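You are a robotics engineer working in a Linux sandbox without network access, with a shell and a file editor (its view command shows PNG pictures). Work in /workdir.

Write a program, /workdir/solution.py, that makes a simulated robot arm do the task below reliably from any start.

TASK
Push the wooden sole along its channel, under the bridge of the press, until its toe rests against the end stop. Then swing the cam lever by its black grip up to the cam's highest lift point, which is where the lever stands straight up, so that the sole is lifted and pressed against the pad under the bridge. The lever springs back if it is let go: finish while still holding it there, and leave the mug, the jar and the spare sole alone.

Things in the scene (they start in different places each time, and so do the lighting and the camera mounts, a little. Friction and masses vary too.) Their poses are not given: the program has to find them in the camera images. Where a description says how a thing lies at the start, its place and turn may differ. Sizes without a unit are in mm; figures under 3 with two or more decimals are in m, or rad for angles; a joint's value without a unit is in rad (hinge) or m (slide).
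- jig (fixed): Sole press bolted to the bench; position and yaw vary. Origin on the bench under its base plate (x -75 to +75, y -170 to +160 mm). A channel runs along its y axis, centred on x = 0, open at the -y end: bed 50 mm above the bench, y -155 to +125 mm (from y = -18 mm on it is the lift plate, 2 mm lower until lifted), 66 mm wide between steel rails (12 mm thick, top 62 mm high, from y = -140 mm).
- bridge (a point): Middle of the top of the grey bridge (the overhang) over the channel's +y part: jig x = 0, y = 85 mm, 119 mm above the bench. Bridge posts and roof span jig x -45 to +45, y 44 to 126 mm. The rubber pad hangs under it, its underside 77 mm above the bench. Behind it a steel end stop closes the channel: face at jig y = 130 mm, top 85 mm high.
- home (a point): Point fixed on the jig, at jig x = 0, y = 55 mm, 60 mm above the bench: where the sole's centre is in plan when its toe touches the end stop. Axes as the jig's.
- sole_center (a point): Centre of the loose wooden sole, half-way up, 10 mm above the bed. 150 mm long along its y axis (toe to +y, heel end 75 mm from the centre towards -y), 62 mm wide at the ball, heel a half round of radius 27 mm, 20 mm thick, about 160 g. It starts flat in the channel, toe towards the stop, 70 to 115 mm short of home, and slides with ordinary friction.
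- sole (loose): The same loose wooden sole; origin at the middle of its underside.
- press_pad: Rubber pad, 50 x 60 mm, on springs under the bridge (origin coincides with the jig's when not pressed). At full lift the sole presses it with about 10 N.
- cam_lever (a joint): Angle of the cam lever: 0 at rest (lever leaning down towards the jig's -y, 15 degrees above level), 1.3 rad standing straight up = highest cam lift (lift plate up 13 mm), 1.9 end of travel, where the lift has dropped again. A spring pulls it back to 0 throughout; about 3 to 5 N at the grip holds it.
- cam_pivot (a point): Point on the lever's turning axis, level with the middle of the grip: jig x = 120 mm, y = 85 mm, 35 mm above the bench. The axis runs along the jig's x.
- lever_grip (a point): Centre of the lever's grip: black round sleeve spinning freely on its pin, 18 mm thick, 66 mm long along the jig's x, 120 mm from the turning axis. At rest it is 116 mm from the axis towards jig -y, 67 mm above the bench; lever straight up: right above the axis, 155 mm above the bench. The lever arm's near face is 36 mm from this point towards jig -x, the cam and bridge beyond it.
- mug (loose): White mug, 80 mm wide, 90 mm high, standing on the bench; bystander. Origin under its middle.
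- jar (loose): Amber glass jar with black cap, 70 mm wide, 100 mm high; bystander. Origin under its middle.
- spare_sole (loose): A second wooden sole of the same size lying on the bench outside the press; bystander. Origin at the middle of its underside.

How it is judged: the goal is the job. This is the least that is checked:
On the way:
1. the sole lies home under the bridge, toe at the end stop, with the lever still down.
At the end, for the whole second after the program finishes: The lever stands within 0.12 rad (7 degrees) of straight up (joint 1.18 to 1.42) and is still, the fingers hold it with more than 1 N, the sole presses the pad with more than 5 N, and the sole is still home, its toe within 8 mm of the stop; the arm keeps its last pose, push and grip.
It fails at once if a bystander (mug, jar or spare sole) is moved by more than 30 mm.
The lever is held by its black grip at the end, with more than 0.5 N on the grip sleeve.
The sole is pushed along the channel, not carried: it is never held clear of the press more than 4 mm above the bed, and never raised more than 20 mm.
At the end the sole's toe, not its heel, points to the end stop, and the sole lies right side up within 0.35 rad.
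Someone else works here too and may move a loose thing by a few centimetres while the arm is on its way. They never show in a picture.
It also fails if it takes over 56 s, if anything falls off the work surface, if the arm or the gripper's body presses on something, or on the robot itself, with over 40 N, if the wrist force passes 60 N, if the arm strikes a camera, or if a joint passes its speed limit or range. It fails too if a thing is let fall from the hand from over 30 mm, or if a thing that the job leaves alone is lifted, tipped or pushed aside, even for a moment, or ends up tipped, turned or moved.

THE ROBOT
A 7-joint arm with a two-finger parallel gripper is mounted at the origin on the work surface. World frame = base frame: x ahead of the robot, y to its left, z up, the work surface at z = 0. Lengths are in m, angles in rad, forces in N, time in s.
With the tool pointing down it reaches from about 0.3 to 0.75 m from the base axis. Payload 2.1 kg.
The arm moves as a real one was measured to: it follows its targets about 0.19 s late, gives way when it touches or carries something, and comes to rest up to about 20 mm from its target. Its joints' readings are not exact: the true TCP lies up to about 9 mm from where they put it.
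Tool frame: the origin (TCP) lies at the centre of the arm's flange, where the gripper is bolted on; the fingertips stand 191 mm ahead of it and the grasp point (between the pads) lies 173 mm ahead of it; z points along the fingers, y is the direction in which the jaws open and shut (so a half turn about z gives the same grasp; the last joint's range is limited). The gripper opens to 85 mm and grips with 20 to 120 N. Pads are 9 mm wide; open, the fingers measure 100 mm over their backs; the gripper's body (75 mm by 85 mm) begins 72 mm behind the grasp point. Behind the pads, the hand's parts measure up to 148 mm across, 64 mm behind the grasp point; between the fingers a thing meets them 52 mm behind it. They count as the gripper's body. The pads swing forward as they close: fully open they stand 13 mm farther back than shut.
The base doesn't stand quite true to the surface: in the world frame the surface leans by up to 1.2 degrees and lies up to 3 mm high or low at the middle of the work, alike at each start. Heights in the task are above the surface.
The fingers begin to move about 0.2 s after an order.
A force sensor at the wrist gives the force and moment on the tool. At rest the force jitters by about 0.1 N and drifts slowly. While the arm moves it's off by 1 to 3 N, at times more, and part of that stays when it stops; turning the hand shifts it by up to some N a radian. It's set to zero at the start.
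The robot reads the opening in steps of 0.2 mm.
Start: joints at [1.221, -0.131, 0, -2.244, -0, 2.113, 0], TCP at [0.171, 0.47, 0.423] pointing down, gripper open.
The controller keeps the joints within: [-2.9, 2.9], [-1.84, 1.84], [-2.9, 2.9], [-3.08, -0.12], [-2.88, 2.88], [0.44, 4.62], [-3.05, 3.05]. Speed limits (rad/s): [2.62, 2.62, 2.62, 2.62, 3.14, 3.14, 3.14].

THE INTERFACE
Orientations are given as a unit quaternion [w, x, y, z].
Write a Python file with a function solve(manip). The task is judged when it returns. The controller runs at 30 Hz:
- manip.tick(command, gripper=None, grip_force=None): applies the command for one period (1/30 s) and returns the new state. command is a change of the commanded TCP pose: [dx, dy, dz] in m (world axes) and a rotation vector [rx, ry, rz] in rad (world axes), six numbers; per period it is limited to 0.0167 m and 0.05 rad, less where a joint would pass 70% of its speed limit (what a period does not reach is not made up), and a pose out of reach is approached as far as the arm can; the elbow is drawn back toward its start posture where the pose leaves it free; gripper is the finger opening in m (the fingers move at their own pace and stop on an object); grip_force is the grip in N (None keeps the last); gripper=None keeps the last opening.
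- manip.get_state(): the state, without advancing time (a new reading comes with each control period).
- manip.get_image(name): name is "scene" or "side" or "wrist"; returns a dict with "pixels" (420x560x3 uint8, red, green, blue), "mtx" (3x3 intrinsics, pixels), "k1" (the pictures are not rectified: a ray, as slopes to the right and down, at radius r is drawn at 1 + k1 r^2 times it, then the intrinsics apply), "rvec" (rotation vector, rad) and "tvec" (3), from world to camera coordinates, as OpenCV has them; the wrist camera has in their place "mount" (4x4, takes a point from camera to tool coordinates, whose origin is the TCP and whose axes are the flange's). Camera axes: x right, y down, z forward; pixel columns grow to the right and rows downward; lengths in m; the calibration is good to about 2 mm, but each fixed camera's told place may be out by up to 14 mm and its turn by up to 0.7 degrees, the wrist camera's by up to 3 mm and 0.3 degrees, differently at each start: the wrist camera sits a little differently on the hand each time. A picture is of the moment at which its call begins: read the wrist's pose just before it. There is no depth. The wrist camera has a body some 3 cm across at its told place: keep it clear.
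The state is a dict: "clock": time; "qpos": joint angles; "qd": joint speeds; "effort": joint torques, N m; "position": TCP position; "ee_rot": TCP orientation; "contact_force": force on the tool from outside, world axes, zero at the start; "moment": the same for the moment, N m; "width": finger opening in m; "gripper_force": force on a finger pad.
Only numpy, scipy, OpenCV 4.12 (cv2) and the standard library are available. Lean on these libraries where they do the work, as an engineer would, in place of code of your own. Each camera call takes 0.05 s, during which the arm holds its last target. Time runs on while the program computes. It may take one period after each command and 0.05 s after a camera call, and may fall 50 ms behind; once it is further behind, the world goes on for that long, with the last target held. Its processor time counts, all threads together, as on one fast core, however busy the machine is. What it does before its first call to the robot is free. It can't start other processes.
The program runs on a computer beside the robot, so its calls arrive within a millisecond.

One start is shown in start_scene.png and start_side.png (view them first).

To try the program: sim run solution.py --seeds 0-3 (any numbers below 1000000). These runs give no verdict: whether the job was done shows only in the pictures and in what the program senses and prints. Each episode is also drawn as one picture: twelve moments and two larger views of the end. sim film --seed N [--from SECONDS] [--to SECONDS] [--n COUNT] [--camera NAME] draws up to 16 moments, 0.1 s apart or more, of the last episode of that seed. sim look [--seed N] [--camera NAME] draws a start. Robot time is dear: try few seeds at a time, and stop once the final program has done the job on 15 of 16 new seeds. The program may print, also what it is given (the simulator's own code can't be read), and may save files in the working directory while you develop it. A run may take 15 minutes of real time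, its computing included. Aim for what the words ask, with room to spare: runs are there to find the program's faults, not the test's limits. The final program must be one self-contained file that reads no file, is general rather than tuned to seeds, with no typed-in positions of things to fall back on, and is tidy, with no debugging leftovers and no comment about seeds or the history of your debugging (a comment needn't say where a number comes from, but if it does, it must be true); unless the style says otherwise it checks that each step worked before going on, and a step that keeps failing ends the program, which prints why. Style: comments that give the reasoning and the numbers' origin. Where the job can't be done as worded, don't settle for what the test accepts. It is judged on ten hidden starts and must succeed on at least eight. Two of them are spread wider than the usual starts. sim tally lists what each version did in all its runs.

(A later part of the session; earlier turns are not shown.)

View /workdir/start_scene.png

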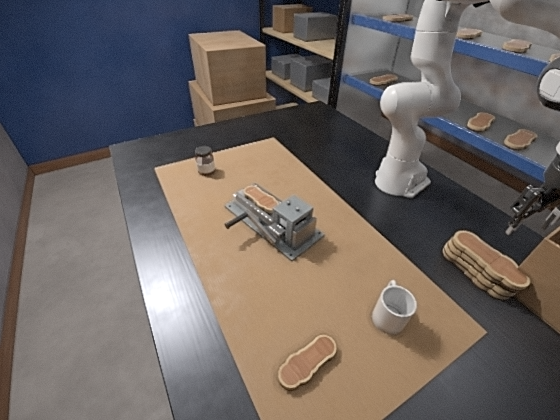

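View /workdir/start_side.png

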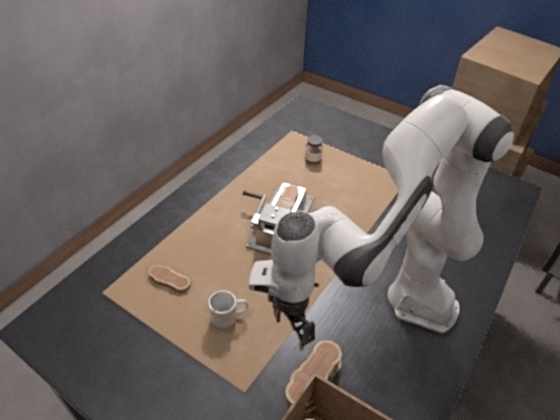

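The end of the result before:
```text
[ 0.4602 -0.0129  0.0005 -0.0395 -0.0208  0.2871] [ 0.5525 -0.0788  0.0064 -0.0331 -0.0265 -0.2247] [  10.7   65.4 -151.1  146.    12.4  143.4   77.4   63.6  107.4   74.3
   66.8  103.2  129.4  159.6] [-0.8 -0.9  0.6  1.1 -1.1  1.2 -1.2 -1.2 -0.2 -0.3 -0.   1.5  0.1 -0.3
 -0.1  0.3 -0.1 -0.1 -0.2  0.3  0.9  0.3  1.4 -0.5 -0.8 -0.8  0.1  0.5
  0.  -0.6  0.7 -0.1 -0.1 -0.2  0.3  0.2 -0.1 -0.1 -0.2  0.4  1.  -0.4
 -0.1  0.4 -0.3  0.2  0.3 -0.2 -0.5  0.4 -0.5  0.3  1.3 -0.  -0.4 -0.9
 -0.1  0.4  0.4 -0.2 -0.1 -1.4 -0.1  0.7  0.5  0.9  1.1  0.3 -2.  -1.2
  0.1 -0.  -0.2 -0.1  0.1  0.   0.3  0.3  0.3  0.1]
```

```bash
cd /workdir; cat > vis.py <<'E'
import itertools
import cv2
import numpy as np
from scipy.ndimage import map_coordinates
from scipy.optimize import least_squares
from scipy.spatial.transform import Rotation

MM = 1e-3
UP = np.array([0.0, 0.0, 1.0])

# ---------------------------------------------------------------- the press
# Jig frame. Figures are from the task text unless marked as measured in wrist pictures.
PIVOT = np.array([120, 85, 35]) * MM
LEVER_LENGTH = 120 * MM
LEVER_UPRIGHT = 1.3          # joint angle of the highest lift
GRIP_RADIUS = 9 * MM
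BED_Z = 50 * MM
SOLE_TOP_Z = 70 * MM
HEEL_HOME_Y = -20 * MM       # end stop at 130 less the sole's 150

# Solid parts as (x0, x1, y0, y1, z0, z1).
PARTS = {name: np.reshape(box, (3, 2)).T * MM for name, box in {
    "plate": (-75, 75, -170, 160, 0, 10),       # thickness measured
    "bed": (-45, 45, -155, 125, 10, 50),
    "left rail": (-45, -33, -140, 44, 50, 62),
    "right rail": (33, 45, -140, 44, 50, 62),
    "bridge": (-45, 45, 44, 126, 50, 119),
    "stop": (-45, 45, 130, 142, 10, 85),        # width and thickness measured
    "cam cover": (45, 77, 63, 107, 60, 74),     # measured
    "grip": (87, 153, -40, -22, 58, 76),
}.items()}


def grip_centre(angle):
    """Centre of the lever's grip in the jig frame at a given joint angle."""
    lean = LEVER_UPRIGHT - angle
    return PIVOT + LEVER_LENGTH * np.array([0.0, -np.sin(lean), np.cos(lean)])


class Pose:
    """A rigid frame: takes points from its own coordinates to its parent's."""

    def __init__(self, rot, pos):
        self.rot, self.pos = rot, np.array(pos, float)

    def __call__(self, points):
        return self.rot.apply(points) + self.pos

    def __mul__(self, other):
        return Pose(self.rot * other.rot, self(other.pos))

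    def inv(self):
        return Pose(self.rot.inv(), -self.rot.inv().apply(self.pos))

    @property
    def yaw(self):
        x_axis = self.rot.apply([1.0, 0.0, 0.0])
        return np.arctan2(x_axis[1], x_axis[0])


def flange_pose(state):
    return Pose(Rotation.from_quat(state["ee_rot"], scalar_first=True), state["position"])


# ---------------------------------------------------------------- seeing
class View:
    """One picture and the camera that took it."""

    def __init__(self, image, state):
        if "mount" in image:
            mount = np.asarray(image["mount"])
            self.camera = flange_pose(state) * Pose(Rotation.from_matrix(mount[:3, :3]), mount[:3, 3])
        else:
            self.camera = Pose(Rotation.from_rotvec(np.ravel(image["rvec"])), np.ravel(image["tvec"])).inv()
        self.from_world = self.camera.inv()
        self.mtx, self.k1 = np.asarray(image["mtx"], float), image["k1"]
        self.rgb = image["pixels"]
        rgb = cv2.GaussianBlur(image["pixels"].astype(np.float32), (0, 0), 0.8)
        total = rgb.sum(axis=2) + 15.0       # the offset keeps noise down in black pixels
        self.light = np.log(total)
        # Red minus blue, as a share of brightness, hardly changes in shadow: it is
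        # about 0.17 on the mat, more on wood, and about 0 on the grey and black press.
        self.warmth = (rgb[..., 0] - rgb[..., 2]) / total

    def project(self, points):
        p = self.from_world(points)
        slope = p[:, :2] / np.maximum(p[:, 2:], 1e-3)
        # The distortion term is capped so that rays far outside the picture don't fold back in.
        r2 = np.minimum((slope ** 2).sum(axis=1, keepdims=True), 1.5)
        return slope * (1 + self.k1 * r2) * np.diag(self.mtx)[:2] + self.mtx[:2, 2]

    def at_height(self, pixel, z):
        """The world point at height z that is drawn at this pixel."""
        slope = cv2.undistortPoints(np.array([[pixel]], float), self.mtx, np.array([self.k1, 0, 0, 0]))
        ray = self.camera.rot.apply(np.append(slope.ravel(), 1.0))
        return self.camera.pos + ray * (z - self.camera.pos[2]) / ray[2]

    def shows(self, pixels, margin=3):
        h, w = self.warmth.shape
        return ((pixels >= margin) & (pixels < np.array([w, h]) - 1 - margin)).all(axis=-1)


def sample(channel, pixels):
    return map_coordinates(channel, [pixels[..., 1], pixels[..., 0]], order=1, mode="nearest")


WARM = 0.085                 # half-way between the press and the mat
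CORNERS = {name: np.array(list(itertools.product(*box.T))) for name, box in PARTS.items()}
CHANNEL = np.array(list(itertools.product((-33, 33), (-150, 44), (50, 70)))) * MM


def outline_template(view, jig):
    """Expected picture of the press: +1 on it, -1 around it, 0 where the sole may lie."""
    def fill(canvas, points, value):
        hull = cv2.convexHull(np.round(view.project(jig(points)) * 8).astype(np.int32))
        cv2.fillConvexPoly(canvas, hull, value, shift=3)

    body = np.zeros(view.warmth.shape, np.uint8)
    for corners in CORNERS.values():
        fill(body, corners, 1)
    band = int(0.025 * view.mtx[0, 0] / np.linalg.norm(view.camera.pos - jig.pos))
    template = 2.0 * body.astype(np.float32) - cv2.dilate(body, np.ones((2 * band + 1,) * 2, np.uint8))
    fill(template, CHANNEL, 0)
    fill(template, CORNERS["bridge"], 1)
    return template


def match_outline(view, position, yaws, reach):
    """Best (score, level pose) of the press within about `reach` metres of `position`.

    Over a few centimetres a shift on the bench is just a shift in the picture, so
    one template per yaw is slid about. A perfect match scores 1.
    """
    pad = int(reach * view.mtx[0, 0] / np.linalg.norm(view.camera.pos - position))
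    grey = np.clip((WARM - view.warmth) / 0.03, -1, 1).astype(np.float32)
    grey = cv2.copyMakeBorder(grey, pad, pad, pad, pad, cv2.BORDER_CONSTANT, value=0)
    best = (-1.0, None)
    for yaw in yaws:
        jig = Pose(Rotation.from_rotvec(yaw * UP), position)
        template = outline_template(view, jig)
        x, y, w, h = cv2.boundingRect((template != 0).astype(np.uint8))
        if w == 0:
            continue
        scores = cv2.matchTemplate(grey[y:y + h + 2 * pad, x:x + w + 2 * pad],
                                   template[y:y + h, x:x + w], cv2.TM_CCORR) / np.abs(template).sum()
        _, score, _, shift = cv2.minMaxLoc(scores)
        if score > best[0]:
            pixel = view.project(jig([[0, 0, BED_Z]]))[0] + np.array(shift) - pad
            best = (score, Pose(jig.rot, view.at_height(pixel, position[2] + BED_Z) - BED_Z * UP))
    return best


def search_outline(view, position):
    """Match the outline at every yaw, then again more finely around the winner."""
    score, jig = match_outline(view, position, np.radians(np.arange(-180, 180, 12)), 0.07)
    if jig is not None:
        score, jig = match_outline(view, jig.pos, jig.yaw + np.radians(np.arange(-8, 9, 2)), 0.02)
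    return score, jig


def find_press(view):
    """Rough (score, pose) from a fixed camera: try the largest grey patches on the mat."""
    warm = cv2.morphologyEx((view.warmth > WARM).astype(np.uint8), cv2.MORPH_OPEN, np.ones((5, 5), np.uint8))
    outlines, _ = cv2.findContours(warm, cv2.RETR_EXTERNAL, cv2.CHAIN_APPROX_SIMPLE)
    best = (-1.0, None)
    if not outlines:
        return best
    mat = cv2.fillConvexPoly(np.zeros_like(warm), cv2.convexHull(max(outlines, key=cv2.contourArea)), 1)
    patches = cv2.morphologyEx(mat & (1 - warm), cv2.MORPH_OPEN, np.ones((7, 7), np.uint8))
    _, _, stats, centres = cv2.connectedComponentsWithStats(patches)
    for i in 1 + np.argsort(-stats[1:, cv2.CC_STAT_AREA])[:3]:
        position = view.at_height(centres[i], BED_Z) - BED_Z * UP
        if 0.2 < np.hypot(*position[:2]) < 0.9:          # anything else is out of the arm's reach
            best = max(best, search_outline(view, position), key=lambda found: found[0])
    return best


def edge_samples(view, jig):
    """Points along the press's visible top edges, with the direction of each edge."""
    eye = jig.inv()(view.camera.pos)
    segments = []
    for name in ("plate", "left rail", "right rail", "bridge", "stop"):
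        (x0, y0, z0), (x1, y1, z1) = PARTS[name]
        ring = np.array([[x0, y0, z1], [x1, y0, z1], [x1, y1, z1], [x0, y1, z1]])
        if name == "plate":
            # Where a side of the plate faces the camera, its lower edge is the outline.
            facing = (eye[1] < y0, eye[0] > x1, eye[1] > y1, eye[0] < x0)
            drops = [(z1 - z0) * UP * f for f in facing]
        else:
            drops = [0 * UP] * 4
        segments += [(ring[i] - drops[i], ring[(i + 1) % 4] - drops[i], name) for i in range(4)]
    (x0, y0, _), (x1, _, z1) = PARTS["bed"]
    segments.append((np.array([x0, y0, z1]), np.array([x1, y0, z1]), "bed"))
    # The grip is round: its outline lies square to the line of sight.
    centre, half = grip_centre(0.0), np.array([0.028, 0, 0])
    side = np.cross(half, eye - centre)
    side *= GRIP_RADIUS / np.linalg.norm(side)
    segments += [(centre + s * side - half, centre + s * side + half, "grip") for s in (-1, 1)]

    points, directions, owners = [], [], []
    for a, b, name in segments:
        length = np.linalg.norm(b - a)
        along = np.arange(0.004, length - 0.003, 0.004)
        points += [a + (b - a) * d / length for d in along]
        directions += [(b - a) / length] * len(along)
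        owners += [name] * len(along)
    points, directions, owners = np.array(points), np.array(directions), np.array(owners)

    visible = np.ones(len(points), bool)
    ray = eye - points + 1e-9
    for name, box in PARTS.items():                      # slab test of each line of sight
        t = (box[:, None, :] - points) / ray
        enter, leave = t.min(axis=0).max(axis=1), t.max(axis=0).min(axis=1)
        visible &= ~((enter < leave) & (leave > 0.005) & (owners != name))
    return points[visible], directions[visible]


def clear_of_hand(pixels):
    """The fingers and their links fill the wrist picture from about row 260 down."""
    return pixels[..., 1] < 255


def fit_edges(view, guess, tilt_sigma):
    """Refine the press's pose on its edges in a wrist picture.

    Returns the pose and the share of edge points found within 1.5 pixels of the model.
    """
    def moved(x):
        return guess * Pose(Rotation.from_rotvec(x[3:]), x[:3])

    sigma = np.array([0.02, 0.02, 0.01, tilt_sigma, tilt_sigma, 0.1])
    x = np.zeros(6)
    for span in (12, 8, 5, 3, 3):                        # search width in pixels
        jig = moved(x)
        points, directions = edge_samples(view, jig)
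        pixels = view.project(jig(points))
        tangent = view.project(jig(points + MM * directions)) - pixels
        normal = tangent[:, ::-1] * [1, -1] / np.linalg.norm(tangent, axis=1, keepdims=True)
        keep = view.shows(pixels, span + 1) & clear_of_hand(pixels)
        if keep.sum() < 60:
            return guess, 0.0
        points, pixels, normal = points[keep], pixels[keep], normal[keep]

        steps = np.arange(-span, span + 0.01, 0.25)
        line = pixels[:, None] + steps[:, None] * normal[:, None]
        across = 0.75 * normal[:, None]
        # Changes of colour count for more than changes of light, which shadows also make.
        change = [sample(c, line + across) - sample(c, line - across) for c in (view.light, view.warmth)]
        strength = np.hypot(change[0], 6 * change[1])
        peak = (strength * np.exp(-0.5 * (steps / span) ** 2)).argmax(axis=1)
        rows = np.arange(len(peak))
        found = (strength[rows, peak] > 0.04) & (peak > 0) & (peak < len(steps) - 1)
        target = line[rows, peak]

        def misses(x):
            return ((view.project(moved(x)(points)) - target) * normal).sum(axis=1)[found]

        # Neighbouring points err alike, so the prior gets extra weight against them.
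        x = least_squares(lambda x: np.append(misses(x), 3 * x / sigma), x, x_scale=sigma,
                          loss="cauchy", f_scale=span / 4, max_nfev=8).x
    return moved(x), (np.abs(misses(x)) < 1.5).sum() / len(points)


def find_heel(view, jig):
    """Jig y of the sole's heel end, or None if no sole is seen in the channel."""
    xs, ys = np.arange(-30, 31) * MM, np.arange(-175, 40) * MM
    grid = np.stack([*np.meshgrid(xs, ys), np.full((len(ys), len(xs)), SOLE_TOP_Z)], axis=-1)
    pixels = view.project(jig(grid.reshape(-1, 3))).reshape(len(ys), len(xs), 2)
    seen = view.shows(pixels) & clear_of_hand(pixels)
    wood = ((sample(view.warmth, pixels) > WARM) & seen).astype(np.uint8)
    wood = cv2.morphologyEx(wood, cv2.MORPH_OPEN, np.ones((5, 5), np.uint8))
    return wood
E
cat > t1.py <<'E'
from vis import *
import pickle,glob,time
np.set_printoptions(precision=4,suppress=True)
def draw(v,jig,k=2):
    im=cv2.resize(v.rgb[...,::-1],None,fx=k,fy=k,interpolation=cv2.INTER_CUBIC)
    for p in v.project(jig(edge_samples(v,jig)[0])): cv2.circle(im,tuple(np.round((p+.5)*k-.5).astype(int)),1,(0,255,0),-1)
    return im
if __name__=='__main__':
  rows=[]
  for f in sorted(glob.glob('d/b*')):
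    o=pickle.load(open(f,'rb')); V=[View(i,s) for n,s,i in o]
    for v in V[:2]+V[3:5]:
        t=time.time(); sc,j=find_press(v); print('fixed',sc,j and j.pos,j and j.yaw,time.time()-t)
    sc,j=find_press(V[0])
    t=time.time(); sc,j=search_outline(V[2],j.pos); print('wrist',sc,j.pos,j.yaw,time.time()-t)
    row=[]
    for v in [V[2]]+V[5:]:
        t=time.time(); j,q=fit_edges(v,j,0.03); print(q,j.pos,j.rot.as_rotvec(),j(grip_centre(0)),j([0,-.08,.05]),time.time()-t); row.append(draw(v,j)[:600])
    rows.append(np.vstack(row))
  cv2.imwrite('m.png',np.hstack(rows))
E
python3 t1.py
```

View /workdir/m.png

```text
fixed 0.8711345195770264 [0.4563 0.0031 0.    ] 0.2443460952792061 0.1599109172821045
fixed 0.5057111978530884 [0.4212 0.0873 0.    ] 0.45378560551852565 0.10196733474731445
fixed 0.8806660175323486 [0.4589 0.0069 0.    ] 0.2443460952792061 0.15488219261169434
fixed 0.7892704010009766 [ 0.4447 -0.0048  0.    ] 0.27925268031909267 0.14264774322509766
wrist 0.8678463101387024 [ 0.4593 -0.0118  0.    ] 0.27925268031909267 0.134782075881958
0.9133064516129032 [ 0.4602 -0.0127  0.0037] [-0.0374 -0.0166  0.2876] [ 0.5824 -0.0056  0.0732] [ 0.4817 -0.0876  0.0568] 0.04850029945373535
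0.9230769230769231 [ 0.4596 -0.0106  0.0039] [-0.0368 -0.0173  0.2902] [ 0.5818 -0.0033  0.0735] [ 0.4813 -0.0855  0.057 ] 0.04189872741699219
0.8952095808383234 [ 0.4561 -0.0086  0.0061] [-0.0051 -0.0093  0.2938] [ 0.5792 -0.0029  0.0743] [ 0.4788 -0.0849  0.0566] 0.04164838790893555
fixed 0.7843025922775269 [ 0.528  -0.0761  0.    ] -0.2443460952792061 0.14368891716003418
fixed 0.39912495017051697 [0.3646 0.0987 0.    ] 0.48869219055841223 0.13687419891357422
fixed 0.785029411315918 [ 0.5281 -0.076   0.    ] -0.2443460952792061 0.14828896522521973
fixed 0.7997181415557861 [ 0.5301 -0.0544  0.    ] -0.2094395102393195 0.13256573677062988
wrist 0.8731747269630432 [ 0.5536 -0.0794  0.    ] -0.2094395102393195 0.1465163230895996
0.9235955056179775 [ 0.5518 -0.0783  0.0093] [-0.0274 -0.0219 -0.2257] [ 0.6606 -0.1329  0.0801] [ 0.533  -0.1547  0.0613] 0.044196128845214844
0.938953488372093 [ 0.5512 -0.0763  0.009 ] [-0.0294 -0.0161 -0.2225] [ 0.6606 -0.1305  0.0792] [ 0.5329 -0.1527  0.0611] 0.04137086868286133
0.9442622950819672 [ 0.5488 -0.0749  0.0067] [-0.0344 -0.0156 -0.2202] [ 0.6584 -0.1285  0.077 ] [ 0.5307 -0.1511  0.0592] 0.04200339317321777
```

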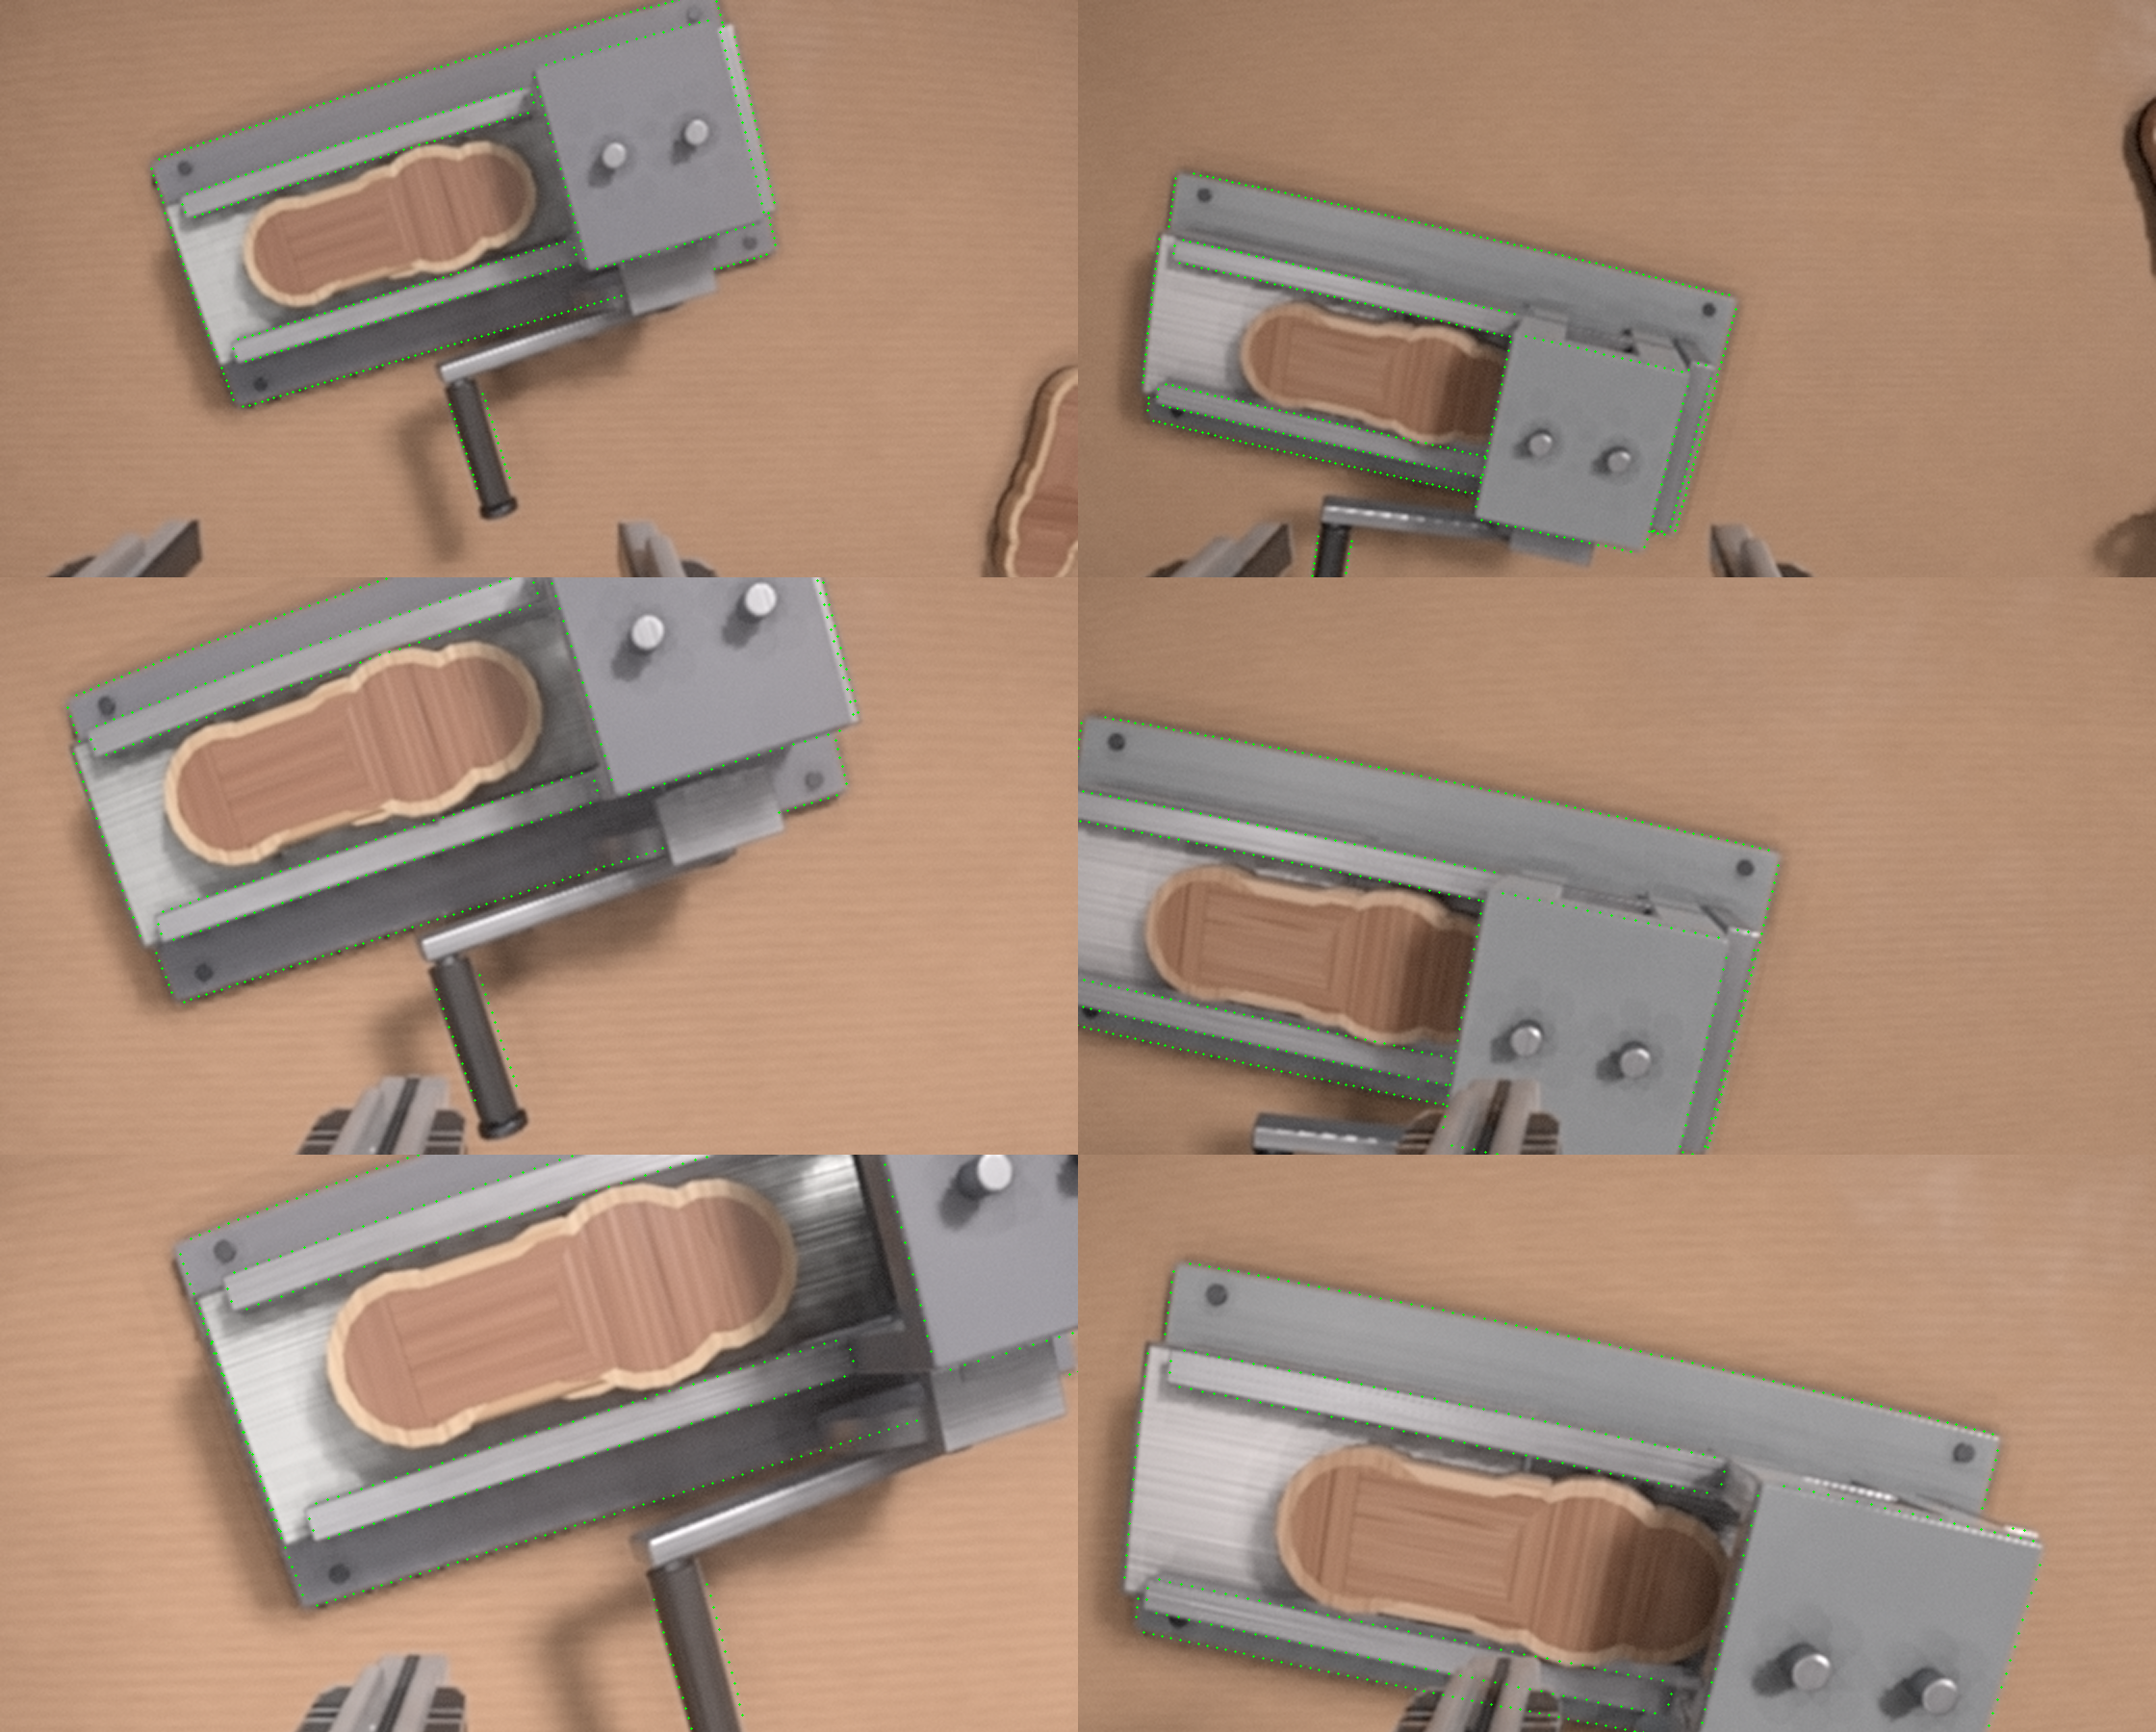

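```bash
cd /workdir; python3 - <<'E'
s=open('vis.py').read()
s=s[:s.index("    return wood\n")]+'''    count, labels, stats, _ = cv2.connectedComponentsWithStats(wood)
    # The mat beyond the bed's end is warm too, but unlike the sole it reaches the
    # edge of the grid. Even at home, over 1500 mm2 of the sole is in sight.
    blobs = [i for i in range(1, count) if stats[i, cv2.CC_STAT_AREA] > 600 and stats[i, cv2.CC_STAT_TOP] > 0]
    if not blobs:
        return None
    sole = labels == max(blobs, key=lambda i: stats[i, cv2.CC_STAT_AREA])
    # The round heel is 12 mm wide 0.7 mm from its end; a stray speck is narrower.
    return ys[np.argmax(sole.sum(axis=1) >= 12)] - MM
'''
open('vis.py','w').write(s)
E
cat > mot.py <<'E'


# ---------------------------------------------------------------- moving
DT = 1 / 30
LAG_TICKS = 6                # the arm follows about 0.19 s late
GRASP_AHEAD = 173 * MM       # from the flange to the middle of the pads
TIP_AHEAD = 18 * MM          # from there to the ends of the shut fingers
MAX_TRIM = 0.05              # bound on the correction, so a blocked arm can't wind up
MAX_FORCE = 30.0             # well under the 40 N and 60 N limits


class StepFailed(Exception):
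    """A step went wrong; the message says how."""


def ease(seconds):
    """Fractions of a move, one per tick, that start and end at rest."""
    t = np.linspace(0, 1, max(int(round(seconds / DT)), 2) + 1)[1:]
    return t * t * (3 - 2 * t)


class Arm:
    """Steers the grasp point, with the fingers pointing down.

    The arm is soft and has friction, so it stops short of its target. An integral
    trim on the measured grasp point makes up for that.
    """

    def __init__(self, manip):
        self.manip = manip
        self.state = manip.get_state()
        self.commanded = flange_pose(self.state)
        self.yaw = self.commanded.yaw
        self.goals = deque([self.point] * LAG_TICKS, maxlen=LAG_TICKS)
        self.forces = deque([np.array(self.state["contact_force"])], maxlen=4)
        self.force_zero = np.zeros(3)
        self.trim = np.zeros(3)
        self.opening = self.grip_force = None

    @property
    def point(self):
        """Measured grasp point."""
        return flange_pose(self.state)([0.0, 0.0, GRASP_AHEAD])

    @property
    def goal(self):
        return self.goals[-1]

    @property
    def force(self):
        """Smoothed outside force since the last tare."""
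        return np.mean(self.forces, axis=0) - self.force_zero

    def tare(self):
        """The sensor shifts by some N as the hand moves and turns: zero it before each contact."""
        self.force_zero = np.mean(self.forces, axis=0)

    def step(self, goal, trim_gain=2.0):
        """One period towards `goal`. The gain (1/s) may be a matrix, to trim along some axes only.

        With 0.19 s of lag, a gain of 2 is about the most that settles without overshoot.
        """
        self.trim += np.dot(trim_gain, self.goals[0] - self.point) * DT
        self.trim *= MAX_TRIM / max(np.linalg.norm(self.trim), MAX_TRIM)
        self.goals.append(np.array(goal))
        rot = Rotation.from_rotvec(self.yaw * UP) * Rotation.from_rotvec([np.pi, 0, 0])
        target = Pose(rot, goal + self.trim + GRASP_AHEAD * UP)
        command = np.append(target.pos - self.commanded.pos, (rot * self.commanded.rot.inv()).as_rotvec())
        self.commanded = target
        self.state = self.manip.tick(command, gripper=self.opening, grip_force=self.grip_force)
        self.forces.append(np.array(self.state["contact_force"]))
        if np.linalg.norm(self.force) > MAX_FORCE:
            raise StepFailed(f"unexpected force of {np.linalg.norm(self.force):.0f} N at the wrist")

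    def hold(self, seconds, trim_gain=0.0):
        for _ in range(round(seconds / DT)):
            self.step(self.goal, trim_gain)

    def settle(self, tolerance=1.5 * MM, seconds=1.5, stop=lambda: False):
        """Trim until the grasp point is at its goal. Returns False if `stop` ended the wait."""
        for tick in range(round(seconds / DT)):
            self.step(self.goal)
            if stop():
                return False
            if tick >= LAG_TICKS and np.linalg.norm(self.goal - self.point) < tolerance:
                break
        return True

    def move(self, goal, speed=0.15, yaw=None, stop=lambda: False):
        """Straight move at a mean `speed`. Returns False if `stop` cut it short."""
        start, start_yaw = self.goal, self.yaw
        turn = 0.0 if yaw is None else yaw - start_yaw
        # A mean turn rate of 0.7 rad/s peaks at 1.05, under the controller's 1.5.
        for u in ease(max(np.linalg.norm(goal - start) / speed, abs(turn) / 0.7, 0.4)):
            self.yaw = start_yaw + u * turn
            self.step(start + u * (goal - start))
            if stop():
                return False
        return True

    def release_load(self):
        """Make the present place the goal, so that the arm stops leaning on what it touched."""
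        self.goals.extend([self.point] * LAG_TICKS)

    def look(self, camera="wrist"):
        self.state = self.manip.get_state()
        return View(self.manip.get_image(camera), self.state)


# ---------------------------------------------------------------- the job
ATTEMPTS = 3
FINGERS_HALF = 7 * MM        # from the middle of the shut fingers to their back
PUSH_Z = 58 * MM + TIP_AHEAD     # fingertips 8 mm over the bed and 12 mm below the sole's top
CLEAR_Z = 0.17                   # fingertips 30 mm over the bridge, and over mug and jar
# Places of the grasp point (jig frame) from which the wrist camera, 66 mm to the
# hand's side, has the press in the part of its picture that is free of fingers.
OVERVIEW = np.array([0.08, -0.03, 0.29])
CHANNEL_VIEW = np.array([0.05, -0.06, 0.18])
LEVER_VIEW = np.array([0.09, -0.03, 0.19])


def retry(step, *args):
    """Run a step until it works. Each step starts by getting back to a safe place."""
    for attempt in range(1, ATTEMPTS + 1):
        try:
            return step(*args)
        except StepFailed as failure:
            print(f"{step.__name__}, try {attempt}: {failure}")
            reason = failure
    raise JobFailed(f"{step.__name__} failed {ATTEMPTS} times: {reason}")


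class JobFailed(Exception):
    """The job can't go on."""


class Job:
    """The hand keeps the press's yaw throughout: its jaws then close along the channel,
    so the back of a finger pushes the heel and the pads straddle the lever's grip."""

    def __init__(self, manip):
        self.arm = Arm(manip)
        self.jig = None

    def where(self):
        """Measured grasp point in the jig frame."""
        return self.jig.inv()(self.arm.point)

    def felt(self):
        """Outside force in the jig frame."""
        return self.jig.rot.inv().apply(self.arm.force)

    def rise(self):
        """Go straight up to a height at which the hand may travel."""
        goal = self.jig.inv()(self.arm.goal)
        if goal[2] < CLEAR_Z - 0.005:
            self.arm.move(self.jig([goal[0], goal[1], CLEAR_Z]))

    def view_from(self, place, speed=0.15):
        """A wrist picture from rest: the trim is frozen so that the hand doesn't creep."""
        self.rise()
        self.arm.move(self.jig(place), speed, yaw=self.jig.yaw)
        self.arm.hold(0.5)
        return self.arm.look()

    def refit(self, view, guess):
        jig, agreement = fit_edges(view, guess, 0.02)
        if agreement < 0.6:
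            raise StepFailed(f"only {agreement:.0%} of the press's edges fit the wrist picture")
        self.jig = jig

    def survey(self, place):
        """Refit the press from close by and return the heel's jig y.

        The error of the joint readings is nearly the same at nearby poses, so it
        drops out of moves made right after such a fit.
        """
        view = self.view_from(place)
        self.refit(view, self.jig)
        heel = find_heel(view, self.jig)
        if heel is None:
            raise StepFailed("no sole is seen in the channel")
        return heel

    def locate_press(self):
        """Find the press roughly with a fixed camera, then exactly with the wrist camera."""
        score, jig = find_press(self.arm.look("scene"))
        if score < 0.65:
            score, jig = max((score, jig), find_press(self.arm.look("side")), key=lambda found: found[0])
        if score < 0.4:
            raise StepFailed("neither fixed camera shows the press")
        self.jig = jig
        self.arm.opening = 0.0
        view = self.view_from(OVERVIEW, speed=0.22)
        score, jig = search_outline(view, self.jig.pos)
        if score < 0.5:
            raise StepFailed("the wrist camera doesn't show the press where the fixed one did")
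        self.refit(view, jig)

    def push_sole(self):
        """Set the shut fingers down behind the heel and push until the stop resists."""
        arm = self.arm
        arm.opening = 0.0
        heel = self.survey(CHANNEL_VIEW)
        y = heel - FINGERS_HALF - 0.02
        arm.move(self.jig([0, y, PUSH_Z + 0.04]))
        arm.settle()
        arm.tare()

        # The sole may have been moved since the picture, so come down by feel.
        def landed():
            return self.felt()[2] > 5.0
        if not (arm.move(self.jig([0, y, PUSH_Z]), 0.04, stop=landed) and arm.settle(stop=landed)):
            raise StepFailed("the fingers landed on something behind the heel")
        arm.tare()

        # Sliding takes about 1 N and the moving sensor is off by up to 3 N, so 8 N is the stop.
        home = HEEL_HOME_Y - FINGERS_HALF
        speed, stalled = 0.0, False
        across = self.jig.rot.as_matrix() @ np.diag([2.0, 0.0, 2.0]) @ self.jig.rot.inv().as_matrix()
        while y < home + 0.05 and not stalled:
            wanted = 0.05 if self.where()[1] < home - 0.02 else 0.02
            speed += np.clip(wanted - speed, -0.15 * DT, 0.15 * DT)
            y += speed * DT
            arm.step(self.jig([0, y, PUSH_Z]), across)
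            stalled = self.felt()[1] < -8.0
        reached = self.where()[1]
        # Back away before rising, so as not to drag the heel up.
        for u in ease(0.8):
            arm.step(self.jig([0, y + u * (reached - 0.02 - y), PUSH_Z]), across)
        arm.hold(0.2)
        if not stalled:
            raise StepFailed("the end stop wasn't felt")

        arm.move(self.jig([0, reached - 0.02, CLEAR_Z]))
        arm.opening = 0.06
        gap = HEEL_HOME_Y - self.survey(LEVER_VIEW)
        print(f"stop felt {1000 * (reached - home):+.1f} mm from where expected; heel seen {1000 * gap:.1f} mm short of home")
        if abs(gap) > 4 * MM:
            raise StepFailed(f"the sole is {1000 * gap:.0f} mm short of home")

    def take_grip(self):
        """Straddle the lever's grip from above and close on it."""
        arm = self.arm
        arm.opening = 0.06
        grip = grip_centre(0.0)
        arm.move(self.jig(grip + 0.05 * UP))
        arm.settle()
        arm.tare()

        def landed():
            return self.felt()[2] > 6.0
        if not (arm.move(self.jig(grip), 0.06, stop=landed) and arm.settle(stop=landed)):
            raise StepFailed("the fingers landed on the lever")
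        arm.tare()
        arm.opening, arm.grip_force = 0.0, 50.0
        arm.hold(1.0)
        self.check_grip()

    def check_grip(self):
        width, force = self.arm.state["width"], self.arm.state["gripper_force"]
        if abs(width - 2 * GRIP_RADIUS) > 4 * MM or force < 5.0:
            raise StepFailed(f"the grip isn't held (opening {1000 * width:.1f} mm, {force:.1f} N)")

    def lever_angle(self):
        _, y, z = self.where() - PIVOT
        return LEVER_UPRIGHT + np.arctan2(y, z)

    def swing(self, start, end):
        """Lead the grip along its circle. The sleeve spins, so the hand needn't turn.

        Only the error along the circle is trimmed: across it the lever is rigid, and
        there the arm's softness takes up what the estimate of the pivot is out by.
        """
        def step(angle):
            lean = LEVER_UPRIGHT - angle
            tangent = self.jig.rot.apply([0.0, np.cos(lean), np.sin(lean)])
            self.arm.step(self.jig(grip_centre(angle)), 2.0 * np.outer(tangent, tangent))
            self.check_grip()

        for u in ease(abs(end - start) / 0.35):
            step(start + u * (end - start))
        for tick in range(round(2.0 / DT)):
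            step(end)
            if tick >= LAG_TICKS and abs(self.lever_angle() - end) < 0.01:
                break

    def raise_lever(self):
        self.take_grip()
        self.swing(0.0, LEVER_UPRIGHT)
        self.arm.hold(1.0)
        self.arm.look()
        print(f"lever at {self.lever_angle():.3f}")


def solve(manip):
    job = Job(manip)
    try:
        retry(job.locate_press)
        retry(job.push_sole)
        job.raise_lever()
    except (JobFailed, StepFailed) as failure:
        print(f"Stopped: {failure}")
E
cat > dev_tail.py <<'E'


_solve = solve
def solve(manip):
    import pickle, time
    log, pics = [], []
    class M:
        def get_state(s): return manip.get_state()
        def tick(s, c, **k):
            st = manip.tick(c, **k); log.append((st, np.array(c), JOB[0].jig and (JOB[0].jig.rot.as_rotvec(), JOB[0].jig.pos), JOB[0].arm.goal, JOB[0].arm.trim.copy(), JOB[0].arm.force)); return st
        def get_image(s, n):
            st = manip.get_state(); im = manip.get_image(n); pics.append((n, st, im)); return im
    JOB = []
    init = Job.__init__
    def i2(self, m): init(self, m); JOB.append(self)
    Job.__init__ = i2
    try: _solve(M())
    finally:
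        Job.__init__ = init
        m = M()
        for n in ('wrist', 'scene', 'side'): m.get_image(n)
        f = f"d/r{int(time.time()*100)%100000000}.pkl"; print(f)
        pickle.dump((log, pics), open(f, 'wb'))
E
sed -i 's/^import itertools$/import itertools\nfrom collections import deque\n/' vis.py
cat vis.py mot.py dev_tail.py > dev.py; sim run dev.py --seeds 0
```

```text
seed 0: ran (27.45 s, 0.35 s of it while the program computed)
  peaks (forces smoothed over 0.04 s; joint_speed as a share of its limit): {'wrist_N': 9.36, 'joint_speed': 0.31}
  printed:
    stop felt +2.2 mm from where expected; heel seen 1.0 mm short of home
    lever at 1.302
    d/r21890081.pkl
seed 0 drawn, picture: /workdir/pics/film_4_0.png
1 run
```

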